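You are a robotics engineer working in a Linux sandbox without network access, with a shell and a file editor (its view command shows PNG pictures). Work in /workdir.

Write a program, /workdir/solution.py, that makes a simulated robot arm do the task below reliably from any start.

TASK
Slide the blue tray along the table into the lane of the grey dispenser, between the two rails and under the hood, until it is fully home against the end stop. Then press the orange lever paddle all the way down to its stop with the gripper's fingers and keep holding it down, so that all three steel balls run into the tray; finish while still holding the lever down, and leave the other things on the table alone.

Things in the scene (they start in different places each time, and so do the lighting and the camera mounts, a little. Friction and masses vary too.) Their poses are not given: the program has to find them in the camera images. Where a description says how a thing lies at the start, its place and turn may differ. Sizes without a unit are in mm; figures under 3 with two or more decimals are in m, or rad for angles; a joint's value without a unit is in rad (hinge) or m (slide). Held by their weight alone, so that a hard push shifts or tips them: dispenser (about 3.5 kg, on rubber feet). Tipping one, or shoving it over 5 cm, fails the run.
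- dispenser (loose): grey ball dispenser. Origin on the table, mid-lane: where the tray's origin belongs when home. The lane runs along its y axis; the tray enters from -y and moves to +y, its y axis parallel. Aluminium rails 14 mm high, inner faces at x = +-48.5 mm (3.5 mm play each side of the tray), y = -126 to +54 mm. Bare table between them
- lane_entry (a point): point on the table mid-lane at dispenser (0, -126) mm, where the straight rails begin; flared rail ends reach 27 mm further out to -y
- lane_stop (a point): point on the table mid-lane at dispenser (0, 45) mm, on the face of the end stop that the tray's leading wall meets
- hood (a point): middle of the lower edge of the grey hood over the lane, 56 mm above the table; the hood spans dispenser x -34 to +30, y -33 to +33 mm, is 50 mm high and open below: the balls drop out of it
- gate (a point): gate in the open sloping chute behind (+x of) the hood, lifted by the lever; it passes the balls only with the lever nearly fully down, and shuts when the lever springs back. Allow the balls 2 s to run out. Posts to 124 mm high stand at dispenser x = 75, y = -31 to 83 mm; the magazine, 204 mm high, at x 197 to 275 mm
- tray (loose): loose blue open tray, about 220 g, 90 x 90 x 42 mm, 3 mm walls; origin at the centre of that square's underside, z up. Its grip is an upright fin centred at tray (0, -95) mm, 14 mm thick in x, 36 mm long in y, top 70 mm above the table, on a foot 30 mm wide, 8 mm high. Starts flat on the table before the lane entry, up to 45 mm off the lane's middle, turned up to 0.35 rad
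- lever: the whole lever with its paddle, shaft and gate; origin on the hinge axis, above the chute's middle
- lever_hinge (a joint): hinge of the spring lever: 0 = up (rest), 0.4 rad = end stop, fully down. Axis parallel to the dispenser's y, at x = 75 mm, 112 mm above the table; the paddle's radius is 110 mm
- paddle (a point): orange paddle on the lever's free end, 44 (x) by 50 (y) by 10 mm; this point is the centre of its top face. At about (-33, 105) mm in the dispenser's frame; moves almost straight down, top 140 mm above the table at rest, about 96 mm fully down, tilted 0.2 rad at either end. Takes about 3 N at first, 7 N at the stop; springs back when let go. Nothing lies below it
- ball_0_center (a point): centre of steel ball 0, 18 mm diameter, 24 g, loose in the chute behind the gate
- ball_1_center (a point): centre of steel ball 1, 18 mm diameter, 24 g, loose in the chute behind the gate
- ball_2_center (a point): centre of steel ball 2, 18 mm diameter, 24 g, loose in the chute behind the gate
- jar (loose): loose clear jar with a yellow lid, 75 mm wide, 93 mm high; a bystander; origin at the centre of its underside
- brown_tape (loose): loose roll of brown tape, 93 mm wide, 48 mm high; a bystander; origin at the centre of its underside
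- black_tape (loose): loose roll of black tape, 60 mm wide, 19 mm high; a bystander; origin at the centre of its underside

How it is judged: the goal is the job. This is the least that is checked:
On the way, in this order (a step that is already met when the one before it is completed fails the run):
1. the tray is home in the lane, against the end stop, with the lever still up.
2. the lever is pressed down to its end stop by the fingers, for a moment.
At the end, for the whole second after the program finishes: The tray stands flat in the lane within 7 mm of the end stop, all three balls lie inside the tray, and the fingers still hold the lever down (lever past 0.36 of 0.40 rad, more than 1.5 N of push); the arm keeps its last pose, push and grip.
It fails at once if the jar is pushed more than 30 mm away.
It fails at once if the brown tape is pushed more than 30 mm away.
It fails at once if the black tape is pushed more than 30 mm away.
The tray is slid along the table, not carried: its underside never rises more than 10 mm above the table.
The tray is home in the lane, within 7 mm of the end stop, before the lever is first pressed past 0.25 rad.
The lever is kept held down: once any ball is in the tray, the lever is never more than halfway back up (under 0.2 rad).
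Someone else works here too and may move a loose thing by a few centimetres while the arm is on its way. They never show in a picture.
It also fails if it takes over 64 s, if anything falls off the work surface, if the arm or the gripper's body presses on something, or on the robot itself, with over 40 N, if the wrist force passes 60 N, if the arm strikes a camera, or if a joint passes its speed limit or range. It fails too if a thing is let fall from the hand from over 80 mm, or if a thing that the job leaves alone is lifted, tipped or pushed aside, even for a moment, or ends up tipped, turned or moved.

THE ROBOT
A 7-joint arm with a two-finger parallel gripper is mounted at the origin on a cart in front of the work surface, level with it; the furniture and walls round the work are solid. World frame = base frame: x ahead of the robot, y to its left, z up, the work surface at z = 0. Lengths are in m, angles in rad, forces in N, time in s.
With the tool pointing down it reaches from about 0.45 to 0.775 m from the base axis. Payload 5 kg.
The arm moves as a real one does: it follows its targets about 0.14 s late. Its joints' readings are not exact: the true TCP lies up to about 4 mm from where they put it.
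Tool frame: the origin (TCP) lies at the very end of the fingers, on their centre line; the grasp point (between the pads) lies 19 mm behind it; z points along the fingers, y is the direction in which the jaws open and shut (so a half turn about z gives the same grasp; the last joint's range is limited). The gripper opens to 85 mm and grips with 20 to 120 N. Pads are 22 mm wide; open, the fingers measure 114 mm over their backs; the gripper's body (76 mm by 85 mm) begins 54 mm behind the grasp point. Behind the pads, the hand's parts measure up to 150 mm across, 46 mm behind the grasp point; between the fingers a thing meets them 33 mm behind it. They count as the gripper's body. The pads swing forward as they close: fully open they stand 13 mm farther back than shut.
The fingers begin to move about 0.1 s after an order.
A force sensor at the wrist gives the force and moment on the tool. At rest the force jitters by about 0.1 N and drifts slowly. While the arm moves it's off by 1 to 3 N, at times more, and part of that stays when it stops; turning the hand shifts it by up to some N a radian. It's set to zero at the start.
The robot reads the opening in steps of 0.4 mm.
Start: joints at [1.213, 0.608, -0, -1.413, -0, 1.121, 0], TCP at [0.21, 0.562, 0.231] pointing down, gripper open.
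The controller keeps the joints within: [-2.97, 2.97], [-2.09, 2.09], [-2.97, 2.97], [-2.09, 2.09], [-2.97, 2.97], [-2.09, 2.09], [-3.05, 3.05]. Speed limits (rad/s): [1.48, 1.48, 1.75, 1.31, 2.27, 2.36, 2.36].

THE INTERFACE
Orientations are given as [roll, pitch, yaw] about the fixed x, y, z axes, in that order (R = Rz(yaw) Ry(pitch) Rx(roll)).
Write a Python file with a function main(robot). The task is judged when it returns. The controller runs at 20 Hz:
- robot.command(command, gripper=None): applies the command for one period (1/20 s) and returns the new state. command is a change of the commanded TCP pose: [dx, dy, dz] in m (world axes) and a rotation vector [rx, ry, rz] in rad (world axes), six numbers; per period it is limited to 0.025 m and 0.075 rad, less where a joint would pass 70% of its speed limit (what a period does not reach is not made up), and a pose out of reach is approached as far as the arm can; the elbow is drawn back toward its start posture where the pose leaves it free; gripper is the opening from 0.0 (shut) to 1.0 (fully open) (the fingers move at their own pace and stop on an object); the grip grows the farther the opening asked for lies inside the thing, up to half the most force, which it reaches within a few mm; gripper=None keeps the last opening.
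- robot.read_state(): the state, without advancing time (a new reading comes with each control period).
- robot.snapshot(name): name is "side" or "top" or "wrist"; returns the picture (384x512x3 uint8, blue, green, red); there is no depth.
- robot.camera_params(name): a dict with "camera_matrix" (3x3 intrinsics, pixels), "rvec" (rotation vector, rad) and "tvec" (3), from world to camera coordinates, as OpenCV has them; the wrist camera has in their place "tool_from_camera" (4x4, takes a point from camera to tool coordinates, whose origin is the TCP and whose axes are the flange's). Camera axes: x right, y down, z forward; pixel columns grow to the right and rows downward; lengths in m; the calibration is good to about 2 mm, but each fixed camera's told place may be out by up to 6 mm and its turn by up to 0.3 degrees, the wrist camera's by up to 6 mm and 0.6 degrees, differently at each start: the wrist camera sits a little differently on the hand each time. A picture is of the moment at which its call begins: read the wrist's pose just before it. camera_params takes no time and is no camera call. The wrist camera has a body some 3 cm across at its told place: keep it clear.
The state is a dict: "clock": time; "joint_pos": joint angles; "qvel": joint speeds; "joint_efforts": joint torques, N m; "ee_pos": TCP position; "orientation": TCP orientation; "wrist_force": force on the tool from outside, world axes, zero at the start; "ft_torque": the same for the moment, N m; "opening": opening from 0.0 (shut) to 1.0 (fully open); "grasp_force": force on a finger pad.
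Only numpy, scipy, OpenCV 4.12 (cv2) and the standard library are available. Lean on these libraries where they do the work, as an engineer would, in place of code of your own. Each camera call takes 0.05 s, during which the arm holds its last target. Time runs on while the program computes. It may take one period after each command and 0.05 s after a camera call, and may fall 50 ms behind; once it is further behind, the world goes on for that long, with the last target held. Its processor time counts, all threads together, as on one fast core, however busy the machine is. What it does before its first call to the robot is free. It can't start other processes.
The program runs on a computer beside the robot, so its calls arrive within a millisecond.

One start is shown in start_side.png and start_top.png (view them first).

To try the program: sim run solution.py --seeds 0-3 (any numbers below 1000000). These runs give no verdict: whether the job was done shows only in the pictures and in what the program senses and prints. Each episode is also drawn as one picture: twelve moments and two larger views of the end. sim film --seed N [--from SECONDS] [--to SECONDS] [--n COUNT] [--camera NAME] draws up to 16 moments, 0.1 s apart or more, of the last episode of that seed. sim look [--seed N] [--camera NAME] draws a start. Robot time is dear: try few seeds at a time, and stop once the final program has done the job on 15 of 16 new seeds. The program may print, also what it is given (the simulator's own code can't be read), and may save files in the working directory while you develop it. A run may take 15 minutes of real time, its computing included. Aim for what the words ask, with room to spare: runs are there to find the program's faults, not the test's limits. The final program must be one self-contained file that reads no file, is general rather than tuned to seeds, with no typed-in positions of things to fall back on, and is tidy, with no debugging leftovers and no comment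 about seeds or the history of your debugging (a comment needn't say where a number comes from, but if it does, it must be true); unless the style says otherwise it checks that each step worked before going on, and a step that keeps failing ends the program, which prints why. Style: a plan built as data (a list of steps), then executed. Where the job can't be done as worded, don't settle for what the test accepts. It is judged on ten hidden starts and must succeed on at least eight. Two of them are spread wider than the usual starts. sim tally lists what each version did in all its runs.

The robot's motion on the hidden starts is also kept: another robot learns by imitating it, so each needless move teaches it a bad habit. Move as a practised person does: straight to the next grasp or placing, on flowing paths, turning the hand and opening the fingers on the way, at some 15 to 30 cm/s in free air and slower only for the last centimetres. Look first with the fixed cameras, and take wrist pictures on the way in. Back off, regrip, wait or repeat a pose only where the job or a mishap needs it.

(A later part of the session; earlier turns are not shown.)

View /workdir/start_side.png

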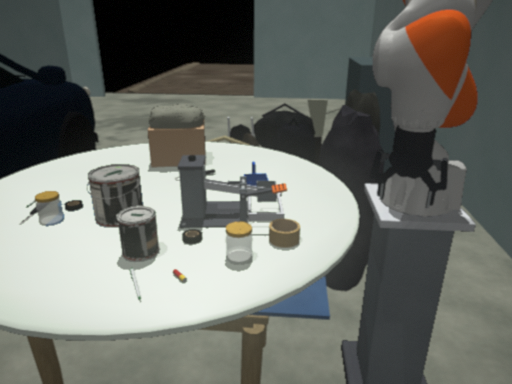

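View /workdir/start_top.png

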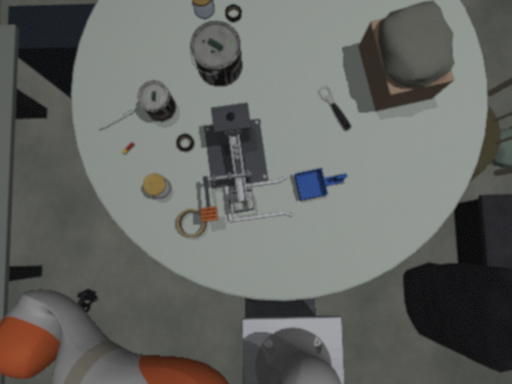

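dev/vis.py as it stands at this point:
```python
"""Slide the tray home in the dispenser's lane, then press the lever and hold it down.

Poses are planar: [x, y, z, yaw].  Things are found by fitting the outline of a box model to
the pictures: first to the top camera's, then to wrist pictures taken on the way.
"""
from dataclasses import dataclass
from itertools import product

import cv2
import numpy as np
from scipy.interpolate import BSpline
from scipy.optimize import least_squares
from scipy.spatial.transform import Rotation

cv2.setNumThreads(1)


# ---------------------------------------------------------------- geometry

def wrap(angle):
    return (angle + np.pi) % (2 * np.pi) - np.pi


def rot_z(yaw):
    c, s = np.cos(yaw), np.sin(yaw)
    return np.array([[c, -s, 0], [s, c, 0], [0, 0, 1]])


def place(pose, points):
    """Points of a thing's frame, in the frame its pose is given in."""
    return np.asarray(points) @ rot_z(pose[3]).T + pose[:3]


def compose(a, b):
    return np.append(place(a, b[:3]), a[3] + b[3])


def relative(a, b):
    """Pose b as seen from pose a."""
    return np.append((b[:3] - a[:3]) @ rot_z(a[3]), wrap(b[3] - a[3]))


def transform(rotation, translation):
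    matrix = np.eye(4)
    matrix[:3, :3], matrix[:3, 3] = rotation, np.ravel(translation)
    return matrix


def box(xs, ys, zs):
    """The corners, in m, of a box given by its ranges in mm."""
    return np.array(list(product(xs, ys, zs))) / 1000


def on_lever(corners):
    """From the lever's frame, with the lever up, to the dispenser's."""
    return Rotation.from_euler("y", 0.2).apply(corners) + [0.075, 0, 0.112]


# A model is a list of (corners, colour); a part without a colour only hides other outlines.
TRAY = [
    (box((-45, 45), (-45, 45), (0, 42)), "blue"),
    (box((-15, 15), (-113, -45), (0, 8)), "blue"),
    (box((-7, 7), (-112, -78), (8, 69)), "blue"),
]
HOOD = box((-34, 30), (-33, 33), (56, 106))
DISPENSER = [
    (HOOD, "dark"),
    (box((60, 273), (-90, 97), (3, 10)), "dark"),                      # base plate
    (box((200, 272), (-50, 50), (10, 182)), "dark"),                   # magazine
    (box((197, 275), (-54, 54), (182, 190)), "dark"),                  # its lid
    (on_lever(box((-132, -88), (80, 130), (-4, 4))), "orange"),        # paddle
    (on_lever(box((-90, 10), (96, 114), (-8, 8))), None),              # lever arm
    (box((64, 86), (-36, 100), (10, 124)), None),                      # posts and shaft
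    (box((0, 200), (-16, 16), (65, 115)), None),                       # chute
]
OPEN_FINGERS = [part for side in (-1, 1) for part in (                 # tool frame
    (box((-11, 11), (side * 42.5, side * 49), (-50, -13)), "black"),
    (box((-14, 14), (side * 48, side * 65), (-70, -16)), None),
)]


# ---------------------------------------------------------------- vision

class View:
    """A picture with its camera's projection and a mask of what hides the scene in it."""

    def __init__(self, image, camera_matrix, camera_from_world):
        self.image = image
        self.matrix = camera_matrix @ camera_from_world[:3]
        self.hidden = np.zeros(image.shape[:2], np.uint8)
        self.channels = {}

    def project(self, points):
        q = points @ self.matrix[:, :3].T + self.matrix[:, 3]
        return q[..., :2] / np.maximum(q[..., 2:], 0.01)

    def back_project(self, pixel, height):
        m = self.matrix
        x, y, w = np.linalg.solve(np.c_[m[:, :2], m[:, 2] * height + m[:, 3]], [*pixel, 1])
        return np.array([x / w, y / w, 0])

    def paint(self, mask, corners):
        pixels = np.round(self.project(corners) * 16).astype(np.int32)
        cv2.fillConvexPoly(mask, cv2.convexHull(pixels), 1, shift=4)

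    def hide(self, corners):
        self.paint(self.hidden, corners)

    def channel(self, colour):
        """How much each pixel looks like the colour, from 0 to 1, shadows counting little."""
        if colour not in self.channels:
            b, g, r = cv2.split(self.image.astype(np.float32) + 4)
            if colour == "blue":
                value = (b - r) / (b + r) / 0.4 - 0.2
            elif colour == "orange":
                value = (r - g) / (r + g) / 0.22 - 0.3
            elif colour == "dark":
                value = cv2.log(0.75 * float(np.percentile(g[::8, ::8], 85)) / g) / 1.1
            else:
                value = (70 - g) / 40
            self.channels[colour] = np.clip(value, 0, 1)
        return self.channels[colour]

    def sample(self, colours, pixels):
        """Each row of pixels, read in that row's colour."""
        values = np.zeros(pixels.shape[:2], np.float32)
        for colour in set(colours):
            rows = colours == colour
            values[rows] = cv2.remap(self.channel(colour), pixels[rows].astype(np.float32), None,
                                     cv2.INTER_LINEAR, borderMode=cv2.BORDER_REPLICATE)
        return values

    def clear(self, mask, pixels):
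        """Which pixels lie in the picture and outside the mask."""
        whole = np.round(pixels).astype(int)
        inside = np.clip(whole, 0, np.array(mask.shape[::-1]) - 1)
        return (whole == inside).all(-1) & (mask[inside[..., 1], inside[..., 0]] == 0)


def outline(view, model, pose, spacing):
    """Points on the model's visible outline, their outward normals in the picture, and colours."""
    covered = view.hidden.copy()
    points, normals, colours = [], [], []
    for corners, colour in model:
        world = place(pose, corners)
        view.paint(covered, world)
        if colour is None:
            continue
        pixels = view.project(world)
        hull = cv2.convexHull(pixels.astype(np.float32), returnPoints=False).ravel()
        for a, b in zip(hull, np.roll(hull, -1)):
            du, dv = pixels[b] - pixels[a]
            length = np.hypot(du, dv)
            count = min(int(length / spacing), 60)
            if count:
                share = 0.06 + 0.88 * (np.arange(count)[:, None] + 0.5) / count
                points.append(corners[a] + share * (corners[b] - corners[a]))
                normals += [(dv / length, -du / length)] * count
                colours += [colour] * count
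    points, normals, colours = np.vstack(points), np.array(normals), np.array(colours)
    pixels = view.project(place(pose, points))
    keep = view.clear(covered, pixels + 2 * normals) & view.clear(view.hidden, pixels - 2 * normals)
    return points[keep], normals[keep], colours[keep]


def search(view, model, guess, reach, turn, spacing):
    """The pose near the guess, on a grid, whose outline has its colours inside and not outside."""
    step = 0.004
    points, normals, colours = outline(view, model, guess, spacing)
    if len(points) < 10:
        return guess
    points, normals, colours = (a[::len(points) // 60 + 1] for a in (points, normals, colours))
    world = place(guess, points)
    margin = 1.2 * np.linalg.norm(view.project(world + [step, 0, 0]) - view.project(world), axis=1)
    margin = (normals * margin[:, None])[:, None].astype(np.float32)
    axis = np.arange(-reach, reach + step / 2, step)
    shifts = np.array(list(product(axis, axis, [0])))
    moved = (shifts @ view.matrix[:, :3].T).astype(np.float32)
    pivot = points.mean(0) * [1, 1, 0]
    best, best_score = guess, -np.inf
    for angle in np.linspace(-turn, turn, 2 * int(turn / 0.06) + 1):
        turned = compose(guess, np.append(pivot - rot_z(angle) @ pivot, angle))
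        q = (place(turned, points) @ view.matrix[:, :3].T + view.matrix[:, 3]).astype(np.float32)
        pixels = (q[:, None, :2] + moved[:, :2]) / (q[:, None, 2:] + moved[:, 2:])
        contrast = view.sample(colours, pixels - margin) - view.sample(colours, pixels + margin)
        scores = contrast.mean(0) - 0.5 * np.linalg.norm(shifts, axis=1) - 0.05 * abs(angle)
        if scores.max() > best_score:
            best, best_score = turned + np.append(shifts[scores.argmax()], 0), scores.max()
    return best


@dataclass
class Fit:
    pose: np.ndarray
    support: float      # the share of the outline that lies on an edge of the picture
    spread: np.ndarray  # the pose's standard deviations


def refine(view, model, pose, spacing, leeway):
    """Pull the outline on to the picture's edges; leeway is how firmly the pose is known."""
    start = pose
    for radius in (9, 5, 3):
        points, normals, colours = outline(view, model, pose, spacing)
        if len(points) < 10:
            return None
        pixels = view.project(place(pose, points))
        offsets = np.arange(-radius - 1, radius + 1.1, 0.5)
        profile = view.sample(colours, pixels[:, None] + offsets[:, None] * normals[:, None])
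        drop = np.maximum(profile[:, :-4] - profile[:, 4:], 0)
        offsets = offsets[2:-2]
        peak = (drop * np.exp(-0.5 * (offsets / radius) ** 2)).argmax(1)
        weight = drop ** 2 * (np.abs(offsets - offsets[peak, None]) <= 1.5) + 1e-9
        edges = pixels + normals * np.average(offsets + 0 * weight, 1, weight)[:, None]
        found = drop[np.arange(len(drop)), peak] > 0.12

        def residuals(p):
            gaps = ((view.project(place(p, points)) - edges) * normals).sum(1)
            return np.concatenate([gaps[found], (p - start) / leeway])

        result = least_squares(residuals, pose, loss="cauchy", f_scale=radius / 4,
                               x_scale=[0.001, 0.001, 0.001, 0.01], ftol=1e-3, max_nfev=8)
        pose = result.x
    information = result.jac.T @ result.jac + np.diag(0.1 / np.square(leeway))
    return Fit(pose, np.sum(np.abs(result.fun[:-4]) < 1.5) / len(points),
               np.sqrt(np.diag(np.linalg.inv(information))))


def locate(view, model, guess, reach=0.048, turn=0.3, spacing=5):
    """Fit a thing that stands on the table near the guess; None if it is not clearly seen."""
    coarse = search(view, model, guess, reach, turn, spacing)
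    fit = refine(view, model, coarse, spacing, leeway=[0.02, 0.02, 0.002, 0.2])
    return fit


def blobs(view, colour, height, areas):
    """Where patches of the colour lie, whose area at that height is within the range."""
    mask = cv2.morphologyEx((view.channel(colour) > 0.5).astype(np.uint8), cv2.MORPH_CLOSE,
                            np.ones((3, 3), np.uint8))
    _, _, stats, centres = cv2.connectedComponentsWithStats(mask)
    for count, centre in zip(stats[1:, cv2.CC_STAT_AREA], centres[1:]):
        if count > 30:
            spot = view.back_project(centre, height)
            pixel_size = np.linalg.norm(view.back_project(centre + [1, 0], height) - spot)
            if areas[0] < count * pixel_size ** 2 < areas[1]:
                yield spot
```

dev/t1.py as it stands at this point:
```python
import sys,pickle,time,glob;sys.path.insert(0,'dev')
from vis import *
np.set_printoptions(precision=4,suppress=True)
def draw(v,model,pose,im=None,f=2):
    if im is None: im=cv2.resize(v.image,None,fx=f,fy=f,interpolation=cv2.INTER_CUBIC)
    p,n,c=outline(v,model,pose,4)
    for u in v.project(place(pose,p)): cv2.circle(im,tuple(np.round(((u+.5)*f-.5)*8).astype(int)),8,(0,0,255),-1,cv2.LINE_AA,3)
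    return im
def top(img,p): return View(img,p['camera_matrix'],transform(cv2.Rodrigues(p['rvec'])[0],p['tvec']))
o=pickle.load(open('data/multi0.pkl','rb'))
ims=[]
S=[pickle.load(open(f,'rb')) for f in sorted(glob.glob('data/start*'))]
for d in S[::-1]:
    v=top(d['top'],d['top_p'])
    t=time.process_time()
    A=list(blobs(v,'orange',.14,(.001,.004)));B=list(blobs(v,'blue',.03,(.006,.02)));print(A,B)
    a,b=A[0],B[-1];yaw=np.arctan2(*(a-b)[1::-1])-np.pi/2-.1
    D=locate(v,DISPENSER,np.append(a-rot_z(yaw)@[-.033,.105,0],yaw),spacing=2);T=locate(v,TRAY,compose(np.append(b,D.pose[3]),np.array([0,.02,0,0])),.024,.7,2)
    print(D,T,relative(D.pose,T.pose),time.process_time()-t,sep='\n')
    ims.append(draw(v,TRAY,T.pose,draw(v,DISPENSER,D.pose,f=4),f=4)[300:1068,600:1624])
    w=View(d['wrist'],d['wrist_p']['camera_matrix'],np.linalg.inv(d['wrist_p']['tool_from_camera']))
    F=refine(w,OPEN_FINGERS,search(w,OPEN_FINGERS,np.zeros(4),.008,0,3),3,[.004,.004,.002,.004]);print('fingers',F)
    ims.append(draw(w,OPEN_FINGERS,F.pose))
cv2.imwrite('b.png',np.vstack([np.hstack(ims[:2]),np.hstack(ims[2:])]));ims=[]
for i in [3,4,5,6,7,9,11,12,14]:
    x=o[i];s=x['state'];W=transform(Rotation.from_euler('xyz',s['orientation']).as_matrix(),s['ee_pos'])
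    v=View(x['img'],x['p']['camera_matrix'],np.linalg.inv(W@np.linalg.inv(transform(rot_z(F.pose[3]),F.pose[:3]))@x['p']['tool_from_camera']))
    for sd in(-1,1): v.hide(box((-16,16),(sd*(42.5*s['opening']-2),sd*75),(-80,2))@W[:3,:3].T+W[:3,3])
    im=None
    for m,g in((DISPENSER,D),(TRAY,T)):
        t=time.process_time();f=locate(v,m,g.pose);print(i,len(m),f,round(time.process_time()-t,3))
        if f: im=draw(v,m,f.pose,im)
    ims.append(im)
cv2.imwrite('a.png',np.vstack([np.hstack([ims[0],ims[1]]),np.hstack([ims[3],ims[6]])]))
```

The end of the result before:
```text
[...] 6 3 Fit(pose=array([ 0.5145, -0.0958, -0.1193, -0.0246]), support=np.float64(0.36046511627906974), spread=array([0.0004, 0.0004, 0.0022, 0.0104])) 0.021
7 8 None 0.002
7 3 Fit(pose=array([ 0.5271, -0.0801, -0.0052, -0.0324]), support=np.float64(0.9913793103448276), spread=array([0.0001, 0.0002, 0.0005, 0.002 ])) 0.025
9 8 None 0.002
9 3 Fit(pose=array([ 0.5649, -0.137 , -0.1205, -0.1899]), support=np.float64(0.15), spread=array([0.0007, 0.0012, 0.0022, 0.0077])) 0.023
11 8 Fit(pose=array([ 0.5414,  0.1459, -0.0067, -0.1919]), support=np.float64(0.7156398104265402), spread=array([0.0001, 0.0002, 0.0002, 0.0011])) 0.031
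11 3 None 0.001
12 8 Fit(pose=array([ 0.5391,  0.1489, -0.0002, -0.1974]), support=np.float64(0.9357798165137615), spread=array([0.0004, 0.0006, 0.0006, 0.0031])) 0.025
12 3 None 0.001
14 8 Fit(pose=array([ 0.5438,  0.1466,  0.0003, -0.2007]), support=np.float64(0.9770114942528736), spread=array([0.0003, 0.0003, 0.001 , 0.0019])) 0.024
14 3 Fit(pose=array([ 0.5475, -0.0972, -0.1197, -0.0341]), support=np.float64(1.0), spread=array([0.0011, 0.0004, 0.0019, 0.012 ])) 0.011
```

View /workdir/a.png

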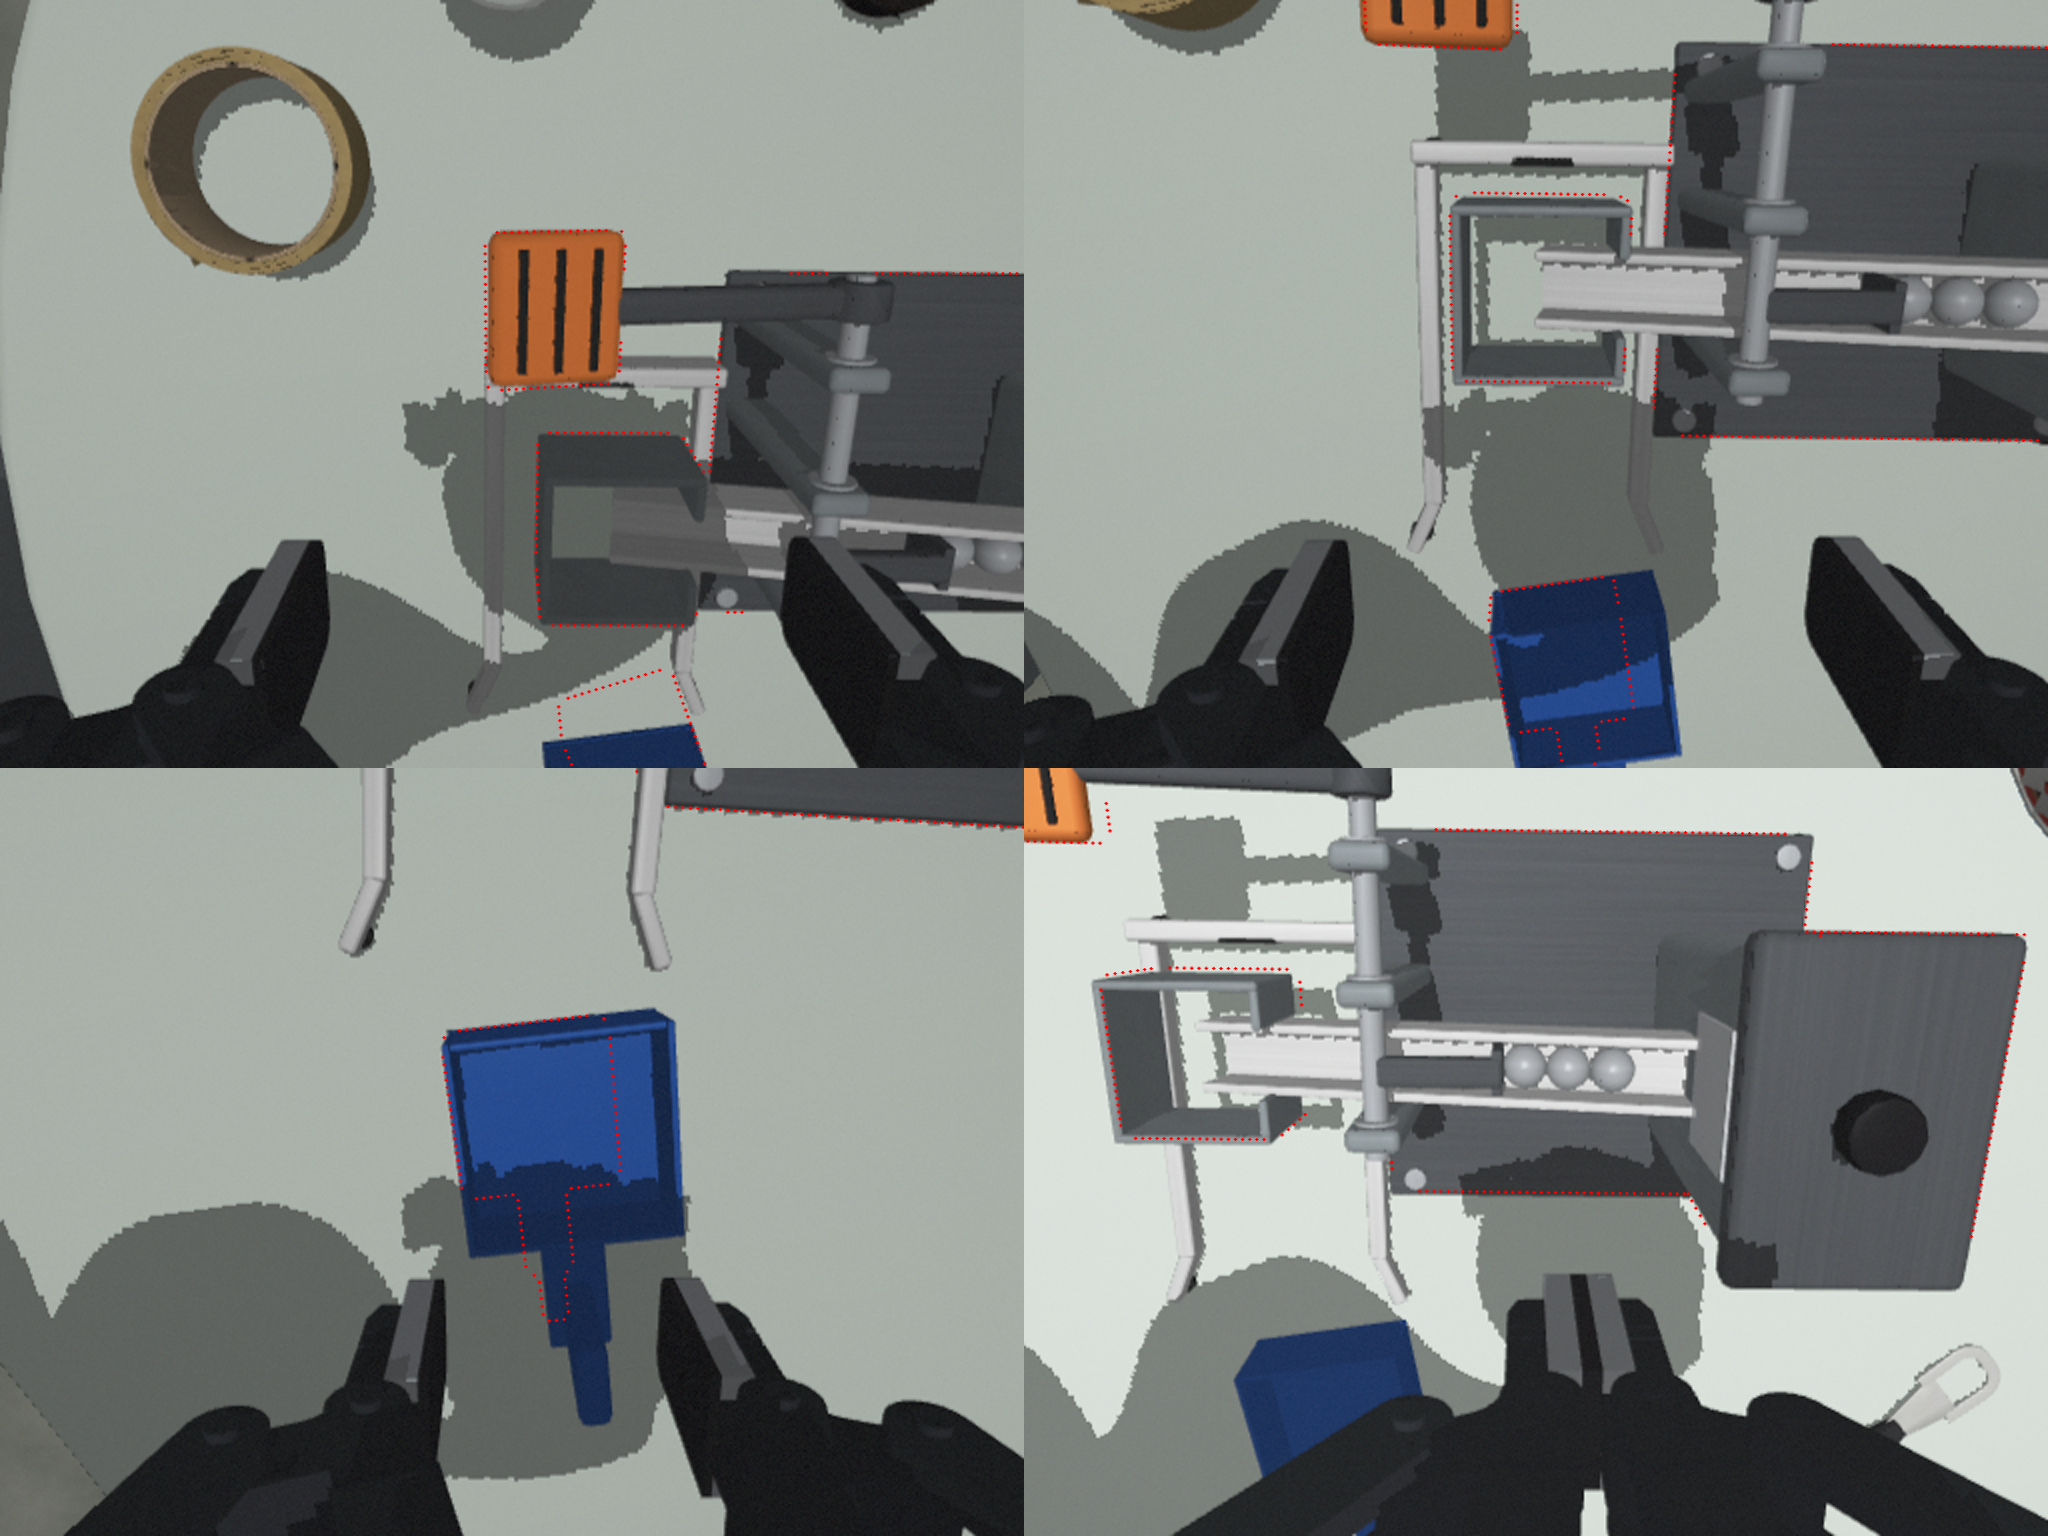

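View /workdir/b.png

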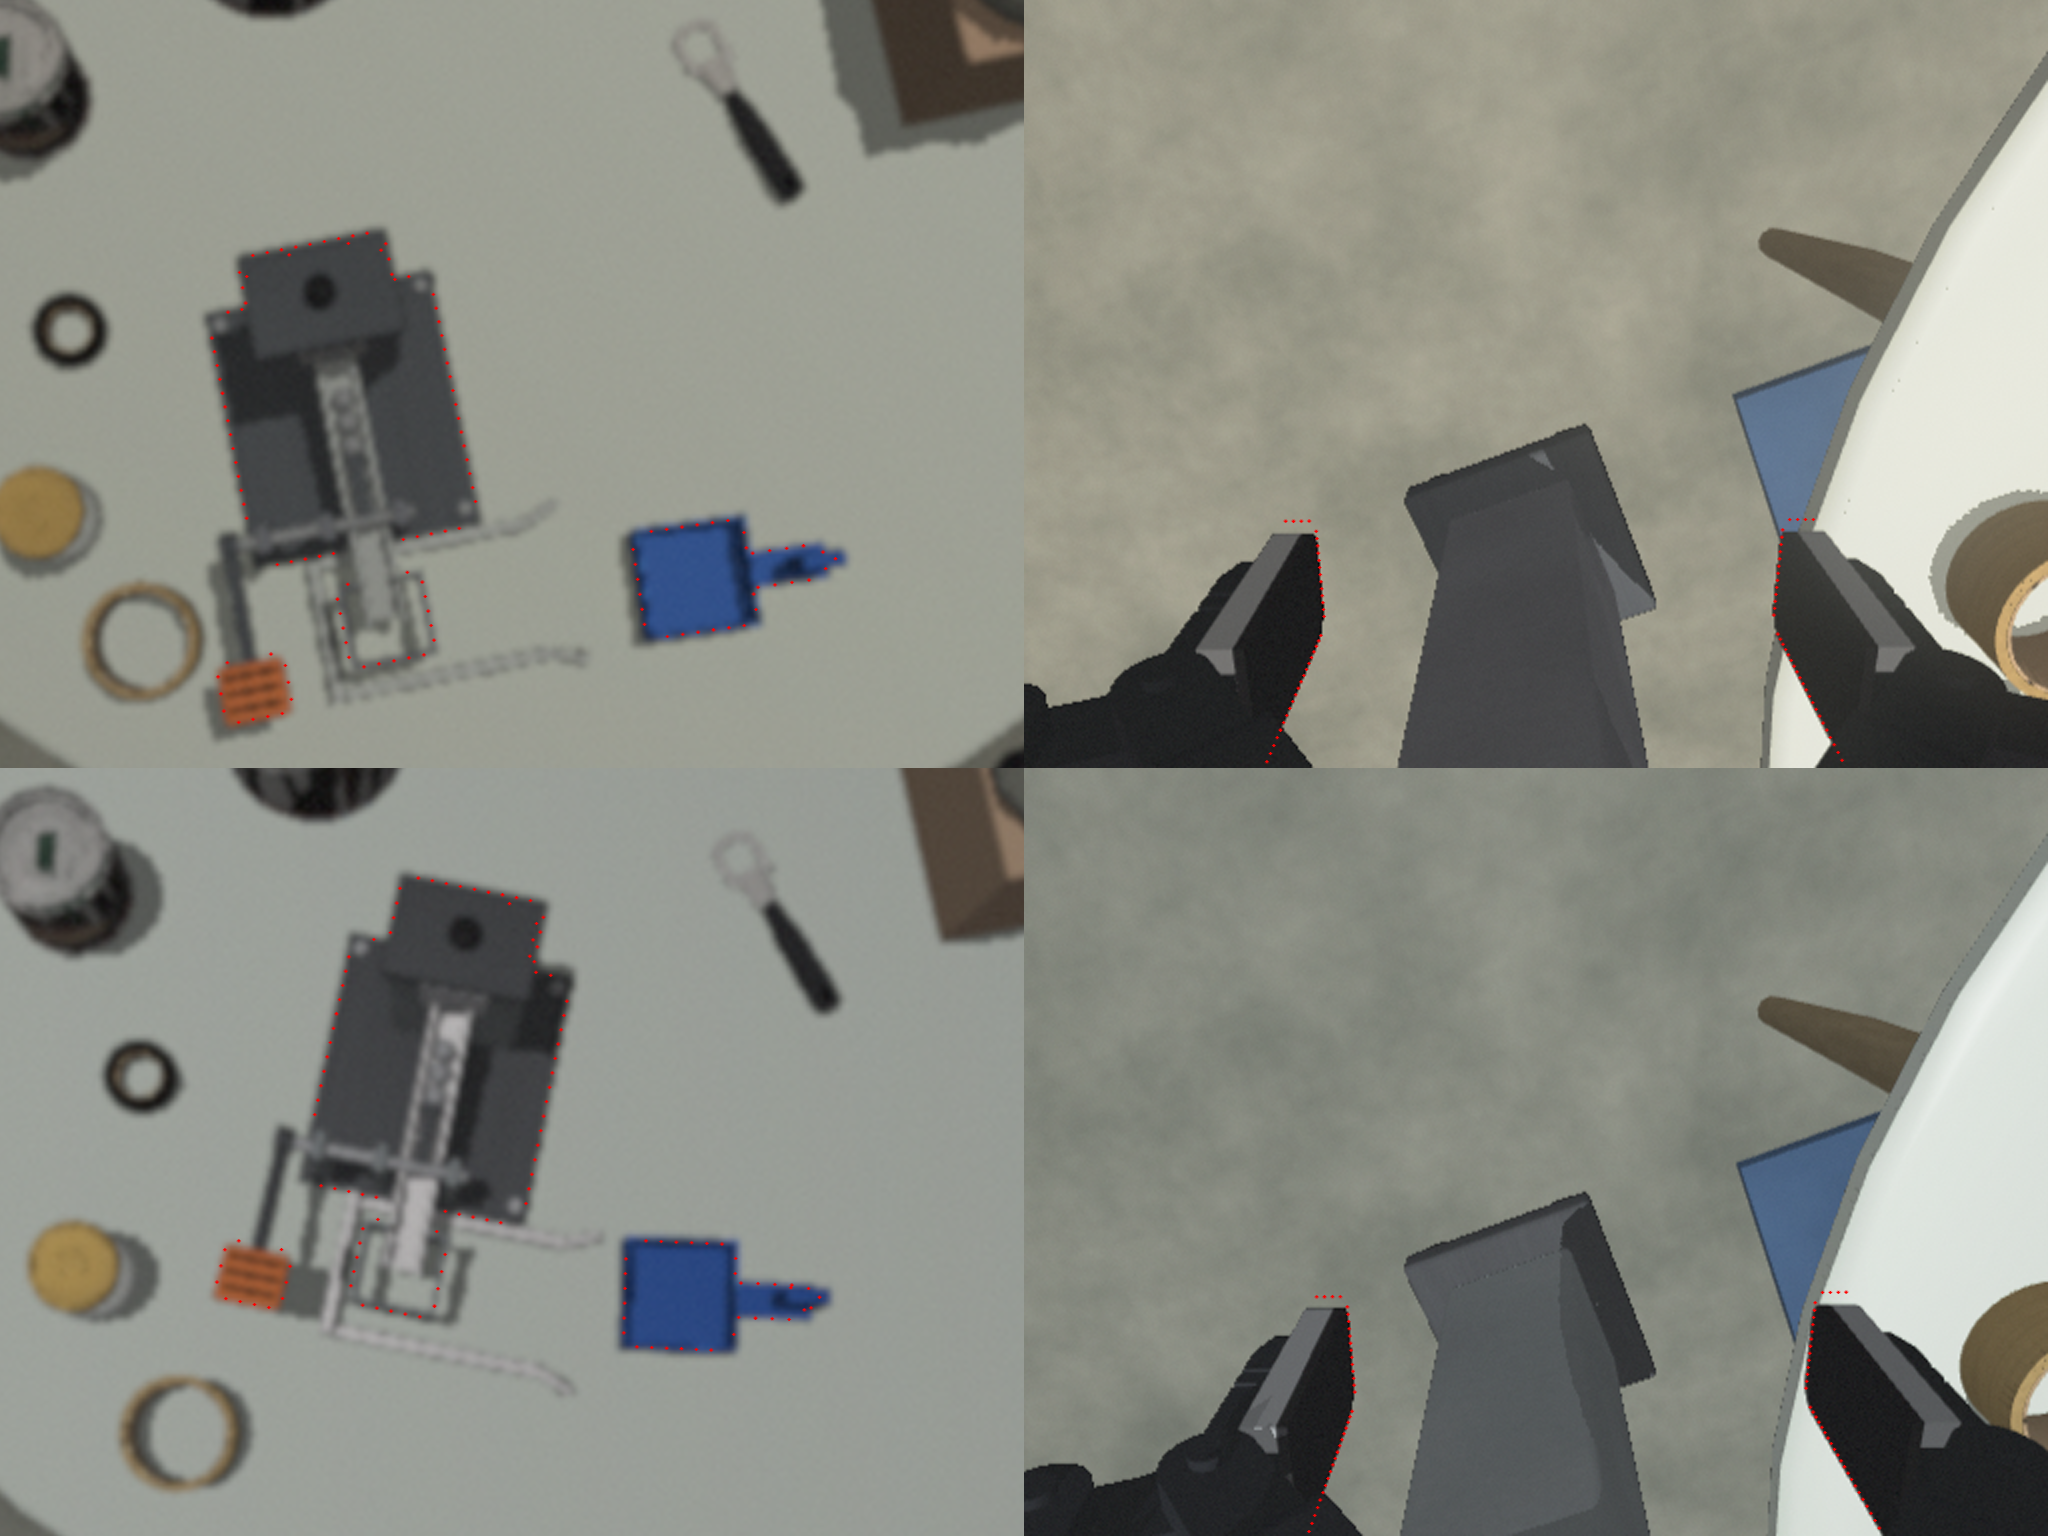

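```bash
cd /workdir; python3 - <<'E'
s=open('dev/vis.py').read()
s=s.replace('''    (box((-11, 11), (side * 42.5, side * 49), (-50, -13)), "black"),
    (box((-14, 14), (side * 48, side * 65), (-70, -16)), None),''','''    (box((-10, 10), (side * 42.5, side * 43), (-45, -13)), "black"),   # pad face
    (box((-14, 14), (side * 48, side * 65), (-70, -16)), None),        # finger''')
a=s.index('        def residuals(p):'); b=s.index('def blobs')
s=s[:a]+'''        def gaps(p):
            return ((view.project(place(p, points)) - edges) * normals).sum(1)[found]

        def residuals(p):
            soft = radius / 3
            return np.concatenate([soft * np.arctan(gaps(p) / soft), (p - start) / leeway])

        result = least_squares(residuals, pose, method="lm", x_scale=[1, 1, 1, 10], ftol=1e-3)
        pose = result.x
    return Fit(pose, np.sum(np.abs(gaps(pose)) < 1.5) / len(points),
               np.sqrt(np.diag(np.linalg.inv(result.jac.T @ result.jac))))


def locate(view, model, guess, areas=(NEAR, WIDE)):
    """The pose of a thing standing on the table about the guess; None unless clearly seen."""
    for reach, turn in areas:
        coarse = search(view, model, guess * FLAT, reach, turn)
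        fit = refine(view, model, coarse, leeway=[0.02, 0.02, view.height_leeway, 0.2])
        if fit and fit.support > 0.6 and (fit.spread < [0.0015, 0.0015, np.inf, 0.03]).all():
            return fit.pose * FLAT
    return None


'''+s[b:]
s=s.replace('''    def __init__(self, image, camera_matrix, camera_from_world):
        self.image = image
''','''    def __init__(self, image, camera_matrix, camera_from_world, spacing, height_leeway):
        self.image = image
        self.spacing = spacing              # pixels between outline points
        self.height_leeway = height_leeway  # how freely a fit may take up the camera's height error
''')
s=s.replace('model, pose, spacing, leeway','model, pose, leeway').replace('model, pose, spacing','model, pose').replace('turn, spacing','turn').replace('guess, spacing','guess').replace('length / spacing','length / view.spacing')
s=s.replace('''# ---------------------------------------------------------------- vision
''','''# ---------------------------------------------------------------- vision

NEAR, WIDE = (0.016, 0.12), (0.072, 0.48)   # search areas: shift and turn
FLAT = np.array([1, 1, 0, 1])

''')
s+='''

# ---------------------------------------------------------------- motion

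PERIOD = 0.05
ACCELERATION = 0.6
TURN_RADIUS = 0.15      # path length counted per radian of turn


def tool_rotation(pose):
    """Fingers down, jaws along the pose's x; leaning only where the elbow could not fold enough."""
    radius = np.hypot(*pose[:2])
    least_radius = np.sqrt(max(0.418 ** 2 - (pose[2] - 0.06) ** 2, 0))
    lean = max(least_radius - radius, 0) / 0.3
    return (Rotation.from_rotvec(np.array([-pose[1], pose[0], 0]) * lean / radius)
            * Rotation.from_euler("xz", [np.pi, pose[3] + np.pi / 2]))


class Arm:
    """The robot, driven by absolute planar poses."""

    def __init__(self, robot):
        self.robot = robot
        self.state = robot.read_state()
        self.speed = 0.0
        self.force_zero = np.zeros(3)
        self.mount_error = np.eye(4)
        self.sync()

    @property
    def pose(self):
        return np.append(self.state["ee_pos"], wrap(self.state["orientation"][2] - np.pi / 2))

    @property
    def force(self):
        return self.state["wrist_force"] - self.force_zero

    @property
    def gap(self):
        return self.state["opening"] * 0.085

    def sync(self):
        """At rest and unloaded: take the pose as the target and the force as zero."""
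        self.target = self.pose
        self.rotation = Rotation.from_euler("xyz", self.state["orientation"])
        self.force_zero = np.array(self.state["wrist_force"])
        self.speed = 0.0

    def go(self, pose, opening=None):
        rotation = tool_rotation(pose)
        turn = (rotation * self.rotation.inv()).as_rotvec()
        self.state = self.robot.command([*(pose[:3] - self.target[:3]), *turn], opening)
        self.target, self.rotation = np.array(pose), rotation

    def stay(self, seconds, opening=None):
        self.speed = 0.0
        for _ in range(round(seconds / PERIOD)):
            self.go(self.target, opening)

    def top_view(self):
        camera = self.robot.camera_params("top")
        placing = transform(Rotation.from_rotvec(np.ravel(camera["rvec"])).as_matrix(),
                            camera["tvec"])
        return View(self.robot.snapshot("top"), camera["camera_matrix"], placing, 2, 1e-5)

    def wrist_view(self):
        self.state = self.robot.read_state()
        image, camera = self.robot.snapshot("wrist"), self.robot.camera_params("wrist")
        tool = transform(Rotation.from_euler("xyz", self.state["orientation"]).as_matrix(),
                         self.state["ee_pos"])
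        placing = np.linalg.inv(tool @ self.mount_error @ camera["tool_from_camera"])
        view = View(image, camera["camera_matrix"], placing, 5, 0.001)
        for side in (-1, 1):
            finger = box((-15, 15), (side * (self.gap * 500 - 2), side * 75), (-80, 2))
            view.hide(finger @ tool[:3, :3].T + tool[:3, 3])
        return view

    def calibrate_wrist_camera(self):
        """Correct the camera's told place by where it sees the fully open fingers."""
        camera = self.robot.camera_params("wrist")
        view = View(self.robot.snapshot("wrist"), camera["camera_matrix"],
                    np.linalg.inv(camera["tool_from_camera"]), 3, None)
        coarse = search(view, OPEN_FINGERS, np.zeros(4), 0.008, 0)
        fit = refine(view, OPEN_FINGERS, coarse, leeway=[0.004, 0.004, 0.002, 0.002])
        if fit and fit.support > 0.5:
            self.mount_error = np.linalg.inv(transform(rot_z(fit.pose[3]), fit.pose[:3]))


def curve(*controls):
    """Poses along the smooth curve that the control poses span."""
    degree = min(len(controls) - 1, 2)
    knots = np.r_[[0] * degree, np.linspace(0, 1, len(controls) - degree + 1), [1] * degree]
    return BSpline(knots, np.array(controls), degree)(np.linspace(0, 1, 120))


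def raised(pose, height):
    return np.array([pose[0], pose[1], height, pose[3]])


class Motion:
    """A move along poses that speeds up, eases into bends and slows to its end speed."""

    def __init__(self, arm, poses, speed, end_speed=0.0, slow_length=0.0, slow_speed=np.inf):
        self.arm, self.poses = arm, poses
        steps = np.diff(poses, axis=0) * [1, 1, 1, TURN_RADIUS]
        lengths = np.linalg.norm(steps, axis=1) + 1e-9
        self.marks = np.r_[0, np.cumsum(lengths)]
        bend = np.linalg.norm(np.diff(steps / lengths[:, None], axis=0), axis=1) / lengths[1:]
        limits = np.minimum(speed, np.r_[speed, np.sqrt(1.0 / (bend + 1e-6)), end_speed])
        slow = self.marks > self.marks[-1] - slow_length
        limits[slow] = np.minimum(limits[slow], slow_speed)
        braking = limits ** 2 + 2 * ACCELERATION * self.marks
        self.limits = np.sqrt(np.maximum(
            np.minimum.accumulate(braking[::-1])[::-1] - 2 * ACCELERATION * self.marks, 0))
        self.travelled = 0.0
        self.shift = np.zeros(4)         # added to the poses
        self.wanted_shift = np.zeros(4)

    @property
    def remaining(self):
        return self.marks[-1] - self.travelled

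    @property
    def pending(self):
        return np.linalg.norm((self.wanted_shift - self.shift) * [1, 1, 1, TURN_RADIUS])

    @property
    def done(self):
        return self.remaining <= 0 and self.pending < 0.001

    def aim(self, goal):
        self.wanted_shift = goal - self.poses[-1]

    def step(self, opening=None, periods=1.0, limit=np.inf):
        arm, time = self.arm, periods * PERIOD
        allowed = np.interp(self.travelled + arm.speed * time / 2, self.marks, self.limits)
        arm.speed = min(arm.speed + ACCELERATION * time, max(allowed, 0.01), limit)
        self.travelled = min(self.travelled + arm.speed * time, self.marks[-1])
        if self.pending > 0:
            self.shift += (self.wanted_shift - self.shift) * min(0.3, 0.005 / self.pending)
        pose = [np.interp(self.travelled, self.marks, column) for column in self.poses.T]
        arm.go(pose + self.shift, opening)

    def glance(self, opening=None, limit=np.inf):
        """A wrist picture in passing; the steps round it make up for the period it takes."""
        self.step(opening, 1.5, limit)
        view = self.arm.wrist_view()
        self.step(opening, 1.5, limit)
        return view

    def finish(self, opening=None):
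        while not self.done:
            self.step(opening)


# ---------------------------------------------------------------- the job

GRASP = np.array([0, -0.095, 0.032, 0])     # the hand on the fin, in the tray's frame
PADDLE = np.array([-0.033, 0.105, 0.140, 0])
PADDLE_DOWN = 0.097
FLARE_TIPS = np.array([[-0.065, -0.153, 0], [0.065, -0.153, 0]])
FIN_CLEAR = 0.085       # fingertip height that clears the fin
TRAVEL_HEIGHT = 0.22
FREE_SPEED, SLIDE_SPEED, PRESS_SPEED, CREEP_SPEED = 0.25, 0.13, 0.08, 0.012
AJAR, SHUT = 0.65, 0.0
SEAT_FORCE, HOLD_FORCE, BUMP_FORCE = 6.0, 13.0, 15.0
RUN_OUT_TIME = 2.5


class StepFailed(Exception):
    pass


def require(condition, reason):
    if not condition:
        raise StepFailed(reason)


def excess(value, band):
    return value - np.clip(value, -band, band)


def lane_path(start):
    """Tray poses in the dispenser's frame: square up clear of the flared ends, then run home."""
    square = np.array([0, -0.185, 0, 0])

    def clearance(poses):
        tips = np.array([(FLARE_TIPS - p[:3]) @ rot_z(p[3]) for p in poses[::6]])
        return np.linalg.norm(np.maximum(np.abs(tips[..., :2]) - 0.045, 0), axis=-1).min()

    if start[1] > square[1] and abs(start[0]) < 0.008 and abs(start[3]) < 0.08:
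        square[1] = min(start[1] + 0.02, -0.015)
    needed = min(0.015, clearance(start[None]) - 0.001)
    for corner in np.arange(min(start[1] + square[1], 2 * square[1] - 0.02) / 2, -0.33, -0.006):
        entry = curve(start, [0, corner, 0, 0], square)
        if clearance(entry) >= needed:
            break
    return np.vstack([entry, curve(square, [0, 0.012, 0, 0])[1:]])


class Job:
    def __init__(self, robot):
        self.arm = Arm(robot)
        self.dispenser = self.tray = None
        self.dispenser_from_top = None
        self.sightings = []     # the wrist camera's fits of the dispenser since it last moved
        self.hold = GRASP       # the hand in the tray's frame, as gripped

    def in_view(self, view, pose, points):
        return view.clear(view.hidden, view.project(place(pose, points))).mean()

    def track_dispenser(self, view):
        if self.in_view(view, self.dispenser, HOOD) < 0.7:
            return False
        seen = locate(view, DISPENSER, self.dispenser)
        if seen is None:
            return False
        if np.linalg.norm(seen - self.dispenser) > 0.02 or \\
                np.linalg.norm((seen - self.dispenser)[:2]) > 0.005:
            self.sightings = []
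        self.sightings.append(seen)
        self.dispenser = np.mean(self.sightings, axis=0)
        return True

    def survey(self):
        """Find the dispenser by its paddle, and the tray, in the top camera's picture."""
        self.arm.calibrate_wrist_camera()
        view = self.arm.top_view()
        for paddle, tray in product(blobs(view, "orange", PADDLE[2], (0.0008, 0.004)),
                                    list(blobs(view, "blue", 0.03, (0.006, 0.02)))):
            across = paddle - tray
            if not 0.2 < np.linalg.norm(across) < 0.55:
                continue
            yaw = np.arctan2(across[1], across[0]) - np.pi / 2 - 0.1
            guess = compose(np.append(paddle, yaw), -PADDLE)
            self.dispenser = locate(view, DISPENSER, guess, [(0.04, 0.3)])
            guess = compose(np.append(tray, yaw), np.array([0, 0.018, 0, 0]))
            self.tray = locate(view, TRAY, guess, [(0.02, 0.9)])
            if self.dispenser is not None and self.tray is not None:
                self.dispenser_from_top = self.dispenser
                return
        raise StepFailed("the top camera does not show the dispenser and the tray")

    def reach_fin(self):
        """Swing over the dispenser and down on to the fin, looking at both on the way."""
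        arm, goal = self.arm, compose(self.tray, GRASP)
        start = arm.target
        controls = [start, raised(goal, 0.16), goal]
        if relative(self.dispenser, start)[1] > PADDLE[1]:
            over_lane = compose(self.dispenser, np.array([-0.02, 0.15, TRAVEL_HEIGHT, 0]))
            controls.insert(1, np.append(over_lane[:3], (start[3] + 2 * goal[3]) / 3))
            controls[2] = raised(goal, 0.2)
        motion = Motion(arm, curve(*controls), FREE_SPEED, slow_length=0.07, slow_speed=0.11)
        misses = 0
        while not motion.done:
            waiting = motion.pending > 0.006
            room = max(motion.remaining - (FIN_CLEAR - GRASP[2]), 0)
            limit = np.sqrt(3 * ACCELERATION * room) if waiting else np.inf
            along = relative(self.dispenser, arm.pose)[1]
            opening = AJAR if along < 0 else None
            for _ in range(2):
                motion.step(opening, limit=limit)
                require(arm.force[2] < BUMP_FORCE, "the fingers met something above the fin")
            if along > 0.17 or arm.pose[2] < FIN_CLEAR:
                continue
            view = motion.glance(opening, limit)
            if self.track_dispenser(view) or self.in_view(view, self.tray, TRAY[0][0]) < 0.4:
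                continue
            seen = locate(view, TRAY, self.tray)
            misses = misses + 1 if seen is None else 0
            require(misses < 2, "the tray is not where it was")
            if seen is not None:
                self.tray = seen
                motion.aim(compose(seen, GRASP))
        arm.stay(0.1)

    def grip_fin(self):
        """Close on the fin and see how the tray sits in the hand."""
        arm = self.arm
        arm.stay(PERIOD, SHUT)
        self.check_dispenser_from_top()
        zero = np.array(arm.state["wrist_force"])
        for _ in range(30):
            before = arm.gap
            arm.stay(PERIOD)
            if arm.gap < 0.02 and abs(arm.gap - before) < 0.0005:
                break
        require(0.010 < arm.gap < 0.018 and arm.state["grasp_force"] > 10, "the fin is not held")
        arm.force_zero = zero
        view = arm.wrist_view()
        seen = locate(view, TRAY, compose(arm.pose, -GRASP), [NEAR])
        require(seen is not None, "the tray is not seen in the hand")
        self.tray, self.hold = seen, relative(seen, arm.target)
        require(abs(self.hold[1] - GRASP[1]) < 0.012, "the fin is held by its end")

    def check_dispenser_from_top(self):
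        """Follow a move of the dispenser that came after the wrist camera last saw it."""
        before = self.dispenser_from_top
        view = self.arm.top_view()
        view.hide(place(self.arm.pose, box((-80, 80), (-80, 100), (0, 450))))
        now = locate(view, DISPENSER, before)
        if now is None or np.linalg.norm((now - before) * [1, 1, 1, TURN_RADIUS]) < 0.005:
            return
        self.dispenser_from_top = now
        if np.linalg.norm(self.dispenser - before) < np.linalg.norm(self.dispenser - now):
            self.dispenser, self.sightings = self.dispenser + now - before, []

    def slide_home(self):
        """Slide the tray to the end stop, giving way to the rails and the table."""
        arm = self.arm
        trays = lane_path(relative(self.dispenser, self.tray))
        poses = np.array([compose(self.dispenser, compose(p, self.hold)) for p in trays])
        motion = Motion(arm, poses, SLIDE_SPEED, CREEP_SPEED, 0.018, CREEP_SPEED)
        axes = rot_z(self.dispenser[3])
        while True:
            require(not motion.done, "the tray met no end stop")
            motion.step()
            side, along, up = arm.force @ axes
            if -along > (SEAT_FORCE if motion.remaining < 0.025 else BUMP_FORCE):
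                break
            motion.wanted_shift[:3] += axes @ [excess(side, 3), 0, excess(up, 4)] * 3e-5
        arm.go(np.append(arm.pose[:2], arm.target[2:]))
        self.tray = compose(arm.pose, relative(self.hold, np.zeros(4))) * FLAT
        short = -relative(self.dispenser, self.tray)[1]
        require(short < 0.007, f"the tray stuck {short * 1000:.0f} mm short of the end stop")

    def let_go(self):
        arm = self.arm
        for _ in range(20):
            arm.stay(PERIOD, 0.45)
            if arm.gap > 0.024:
                return
        raise StepFailed("the fingers do not open")

    def reach_paddle(self):
        """Arch over the hood, shutting the fingers and checking the tray on the way."""
        arm, start = self.arm, self.arm.target
        above = PADDLE + [0, 0, 0.012, 0]
        goal = compose(self.dispenser, above)
        motion = Motion(arm, curve(start, raised(start, 0.18), raised(goal, 0.2), goal),
                        FREE_SPEED, PRESS_SPEED)
        short = None
        while motion.remaining > 0.03:
            opening = SHUT if arm.pose[2] > FIN_CLEAR else None
            motion.step(opening)
            motion.step(opening)
            if arm.pose[2] < 0.11 or motion.remaining < 0.06:
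                continue
            view = motion.glance(opening)
            self.track_dispenser(view)
            motion.aim(compose(self.dispenser, above))
        motion.finish(SHUT)

    def press_lever(self):
        """Push the paddle down until the force shows the end stop."""
        arm, start = self.arm, self.arm.target
        motion = Motion(arm, curve(start, raised(start, PADDLE_DOWN - 0.012)),
                        PRESS_SPEED, CREEP_SPEED, 0.019, CREEP_SPEED)
        while arm.force[2] < HOLD_FORCE - 2:
            require(not motion.done, "the fingers met no end stop")
            motion.step()
        require(arm.pose[2] < PADDLE_DOWN + 0.008, "the lever stuck above its end stop")

    def hold_lever(self):
        """Keep a steady push while the balls run out."""
        arm = self.arm
        for _ in range(round(RUN_OUT_TIME / PERIOD)):
            arm.go(arm.target + [0, 0, excess(arm.force[2] - HOLD_FORCE, 1.5) * 2e-5, 0])
        require(arm.force[2] > HOLD_FORCE - 4, "the push on the lever is lost")


def main(robot):
    job = Job(robot)
    for step in (job.survey, job.reach_fin, job.grip_fin, job.slide_home, job.let_go,
                 job.reach_paddle, job.press_lever, job.hold_lever):
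        step()
'''
open('solution.py','w').write(s)
E
cat > dev/wrap_tail.py <<'E'

# ---- dev logging
import pickle as _pk, time as _tm
np.set_printoptions(precision=4,suppress=True,linewidth=200)
_main=main; _log=dict(states=[],pics=[],fits=[],ev=[]); _R=[None]
class _W:
    def __init__(s,r): s.r=r
    def __getattr__(s,n): return getattr(s.r,n)
    def command(s,c,g=None):
        st=s.r.command(c,g); _log['states'].append((np.array(c),g,st)); return st
    def snapshot(s,n):
        st=s.r.read_state(); im=s.r.snapshot(n); _log['pics'].append((n,st,im,s.r.camera_params(n))); return im
_loc=locate; _ref=refine; _last=[None]
def refine(*a,**k):
    _last[0]=_ref(*a,**k); return _last[0]
def locate(view,model,guess,*a):
    t=_tm.process_time(); _last[0]=None; r=_loc(view,model,guess,*a); f=_last[0]
    _log['fits'].append(dict(pic=len(_log['pics'])-1,model='D' if model is DISPENSER else 'T',guess=guess,r=r,fit=f and (f.pose,f.support,f.spread),dt=_tm.process_time()-t,M=view.matrix,hid=view.hidden.copy()))
    return r
def _deco(n,f):
    def g(self,*a,**k):
        _log['ev'].append((n,self.arm.state['clock'])); _log['job']=dict(D=self.dispenser,T=self.tray,hold=self.hold,mount=self.arm.mount_error)
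        if n=='slide_home': _log['slide']=dict(_log['job'])
        return f(self,*a,**k)
    return g
for _n in 'survey reach_fin grip_fin slide_home let_go reach_paddle press_lever hold_lever back_off'.split():
    if hasattr(Job,_n): setattr(Job,_n,_deco(_n,getattr(Job,_n)))
def main(robot):
    w=_W(robot)
    try: _main(w)
    finally:
        for n in ('top','side','wrist'): w.snapshot(n)
        fn=f'/workdir/data/run_{_tm.time_ns()}.pkl'; _pk.dump(_log,open(fn,'wb')); print(fn,[(n,round(t,2)) for n,t in _log['ev']])
E
cat > dev/run.sh <<'E'
cd /workdir; cat solution.py dev/wrap_tail.py $2 > dev/logged.py; sim run dev/logged.py --seeds $1
E
cat > dev/rep.py <<'E'
import sys,pickle,glob,numpy as np
sys.path.insert(0,'.');from solution import *
np.set_printoptions(precision=1,suppress=True,linewidth=200)
def load(i): return pickle.load(open(sorted(glob.glob('data/run_*'))[i],'rb'))
if __name__=='__main__':
  for k in sys.argv[2:]:
    L=load(int(k)); print('==',k,'mount',L['job']['mount'][:3,3]*1000,round(L['job']['mount'][1,0]*1000,1),'hold',L['job']['hold']*1000)
    if 'f' in sys.argv[1]:
      for f in L['fits']:
        n,st,_,_=L['pics'][f['pic']]
        print(f"{st['clock']:.2f} {n:5} {f['model']} ee",st['ee_pos']*1000,'OK ' if f['r'] is not None else 'BAD',f['fit'] and (f['fit'][0]*1000),f['fit'] and round(f['fit'][1],2),f['fit'] and f['fit'][2]*1000,round(f['dt']*1000))
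    if 's' in sys.argv[1]:
      D=L['job']['D'];p=L['pics'][0][1]['ee_pos'].copy()
      for c,g,st in L['states']:
        p+=c[:3]
        print(f"{st['clock']:.2f}",(st['ee_pos']-D[:3])@rot_z(D[3])*1000,'lead',(p-st['ee_pos'])@rot_z(D[3])*1000,'F',st['wrist_force']@rot_z(D[3]),round(st['opening']*85,1),round(st['grasp_force']))
E
python3 - <<'E'
import pickle,glob,numpy as np,solution as S
for f in sorted(glob.glob('data/start*')):
    d=pickle.load(open(f,'rb'))
    class R:
        read_state=lambda s:d['state']; snapshot=lambda s,n:d[n]; camera_params=lambda s,n:d[n+'_p']
    j=S.Job(R()); j.survey(); print(j.dispenser,j.tray,S.relative(j.dispenser,j.tray),j.arm.mount_error[:3,3])
E
bash dev/run.sh 0; python3 dev/rep.py fs -1
```

```text
seed 0: stopped at 0.25 s: the program stopped with an error, or used up its computing time (0.25 s)
  peaks (forces smoothed over 0.04 s; joint_speed as a share of its limit): {'wrist_N': 0.02, 'joint_speed': 0.0}
  printed:
    Traceback (most recent call last):
      File "/workdir/dev/logged.py", line 661, in main
        try: _main(w)
             ~~~~~^^^
      File "/workdir/dev/logged.py", line 631, in main
        step()
        ~~~~^^
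      File "/workdir/dev/logged.py", line 655, in g
        return f(self,*a,**k)
      File "/workdir/dev/logged.py", line 497, in survey
        raise StepFailed("the top camera does not show the dispenser and the tray")
    program.StepFailed: the top camera does not show the dispenser and the tray
    /workdir/data/run_1799214616113892854.pkl [('survey', 0.0)]
1 run
== -1 mount [0. 0. 0.] 0.0 hold [  0. -95.  32.   0.]
0.05 top   D ee [210.1 562.  231.3] OK  [ 545.2  144.3   -0.  -201.1] 0.87 [0.6 0.7 0.  3.7] 23
0.05 top   T ee [210.1 562.  231.3] BAD [525.7 -83.9  -0.  -24.2] 0.53 [ 0.8  0.9  0.  12.9] 12
Traceback (most recent call last):
  File "<stdin>", line 6, in <module>
  File "/workdir/solution.py", line 497, in survey
    raise StepFailed("the top camera does not show the dispenser and the tray")
solution.StepFailed: the top camera does not show the dispenser and the tray
```

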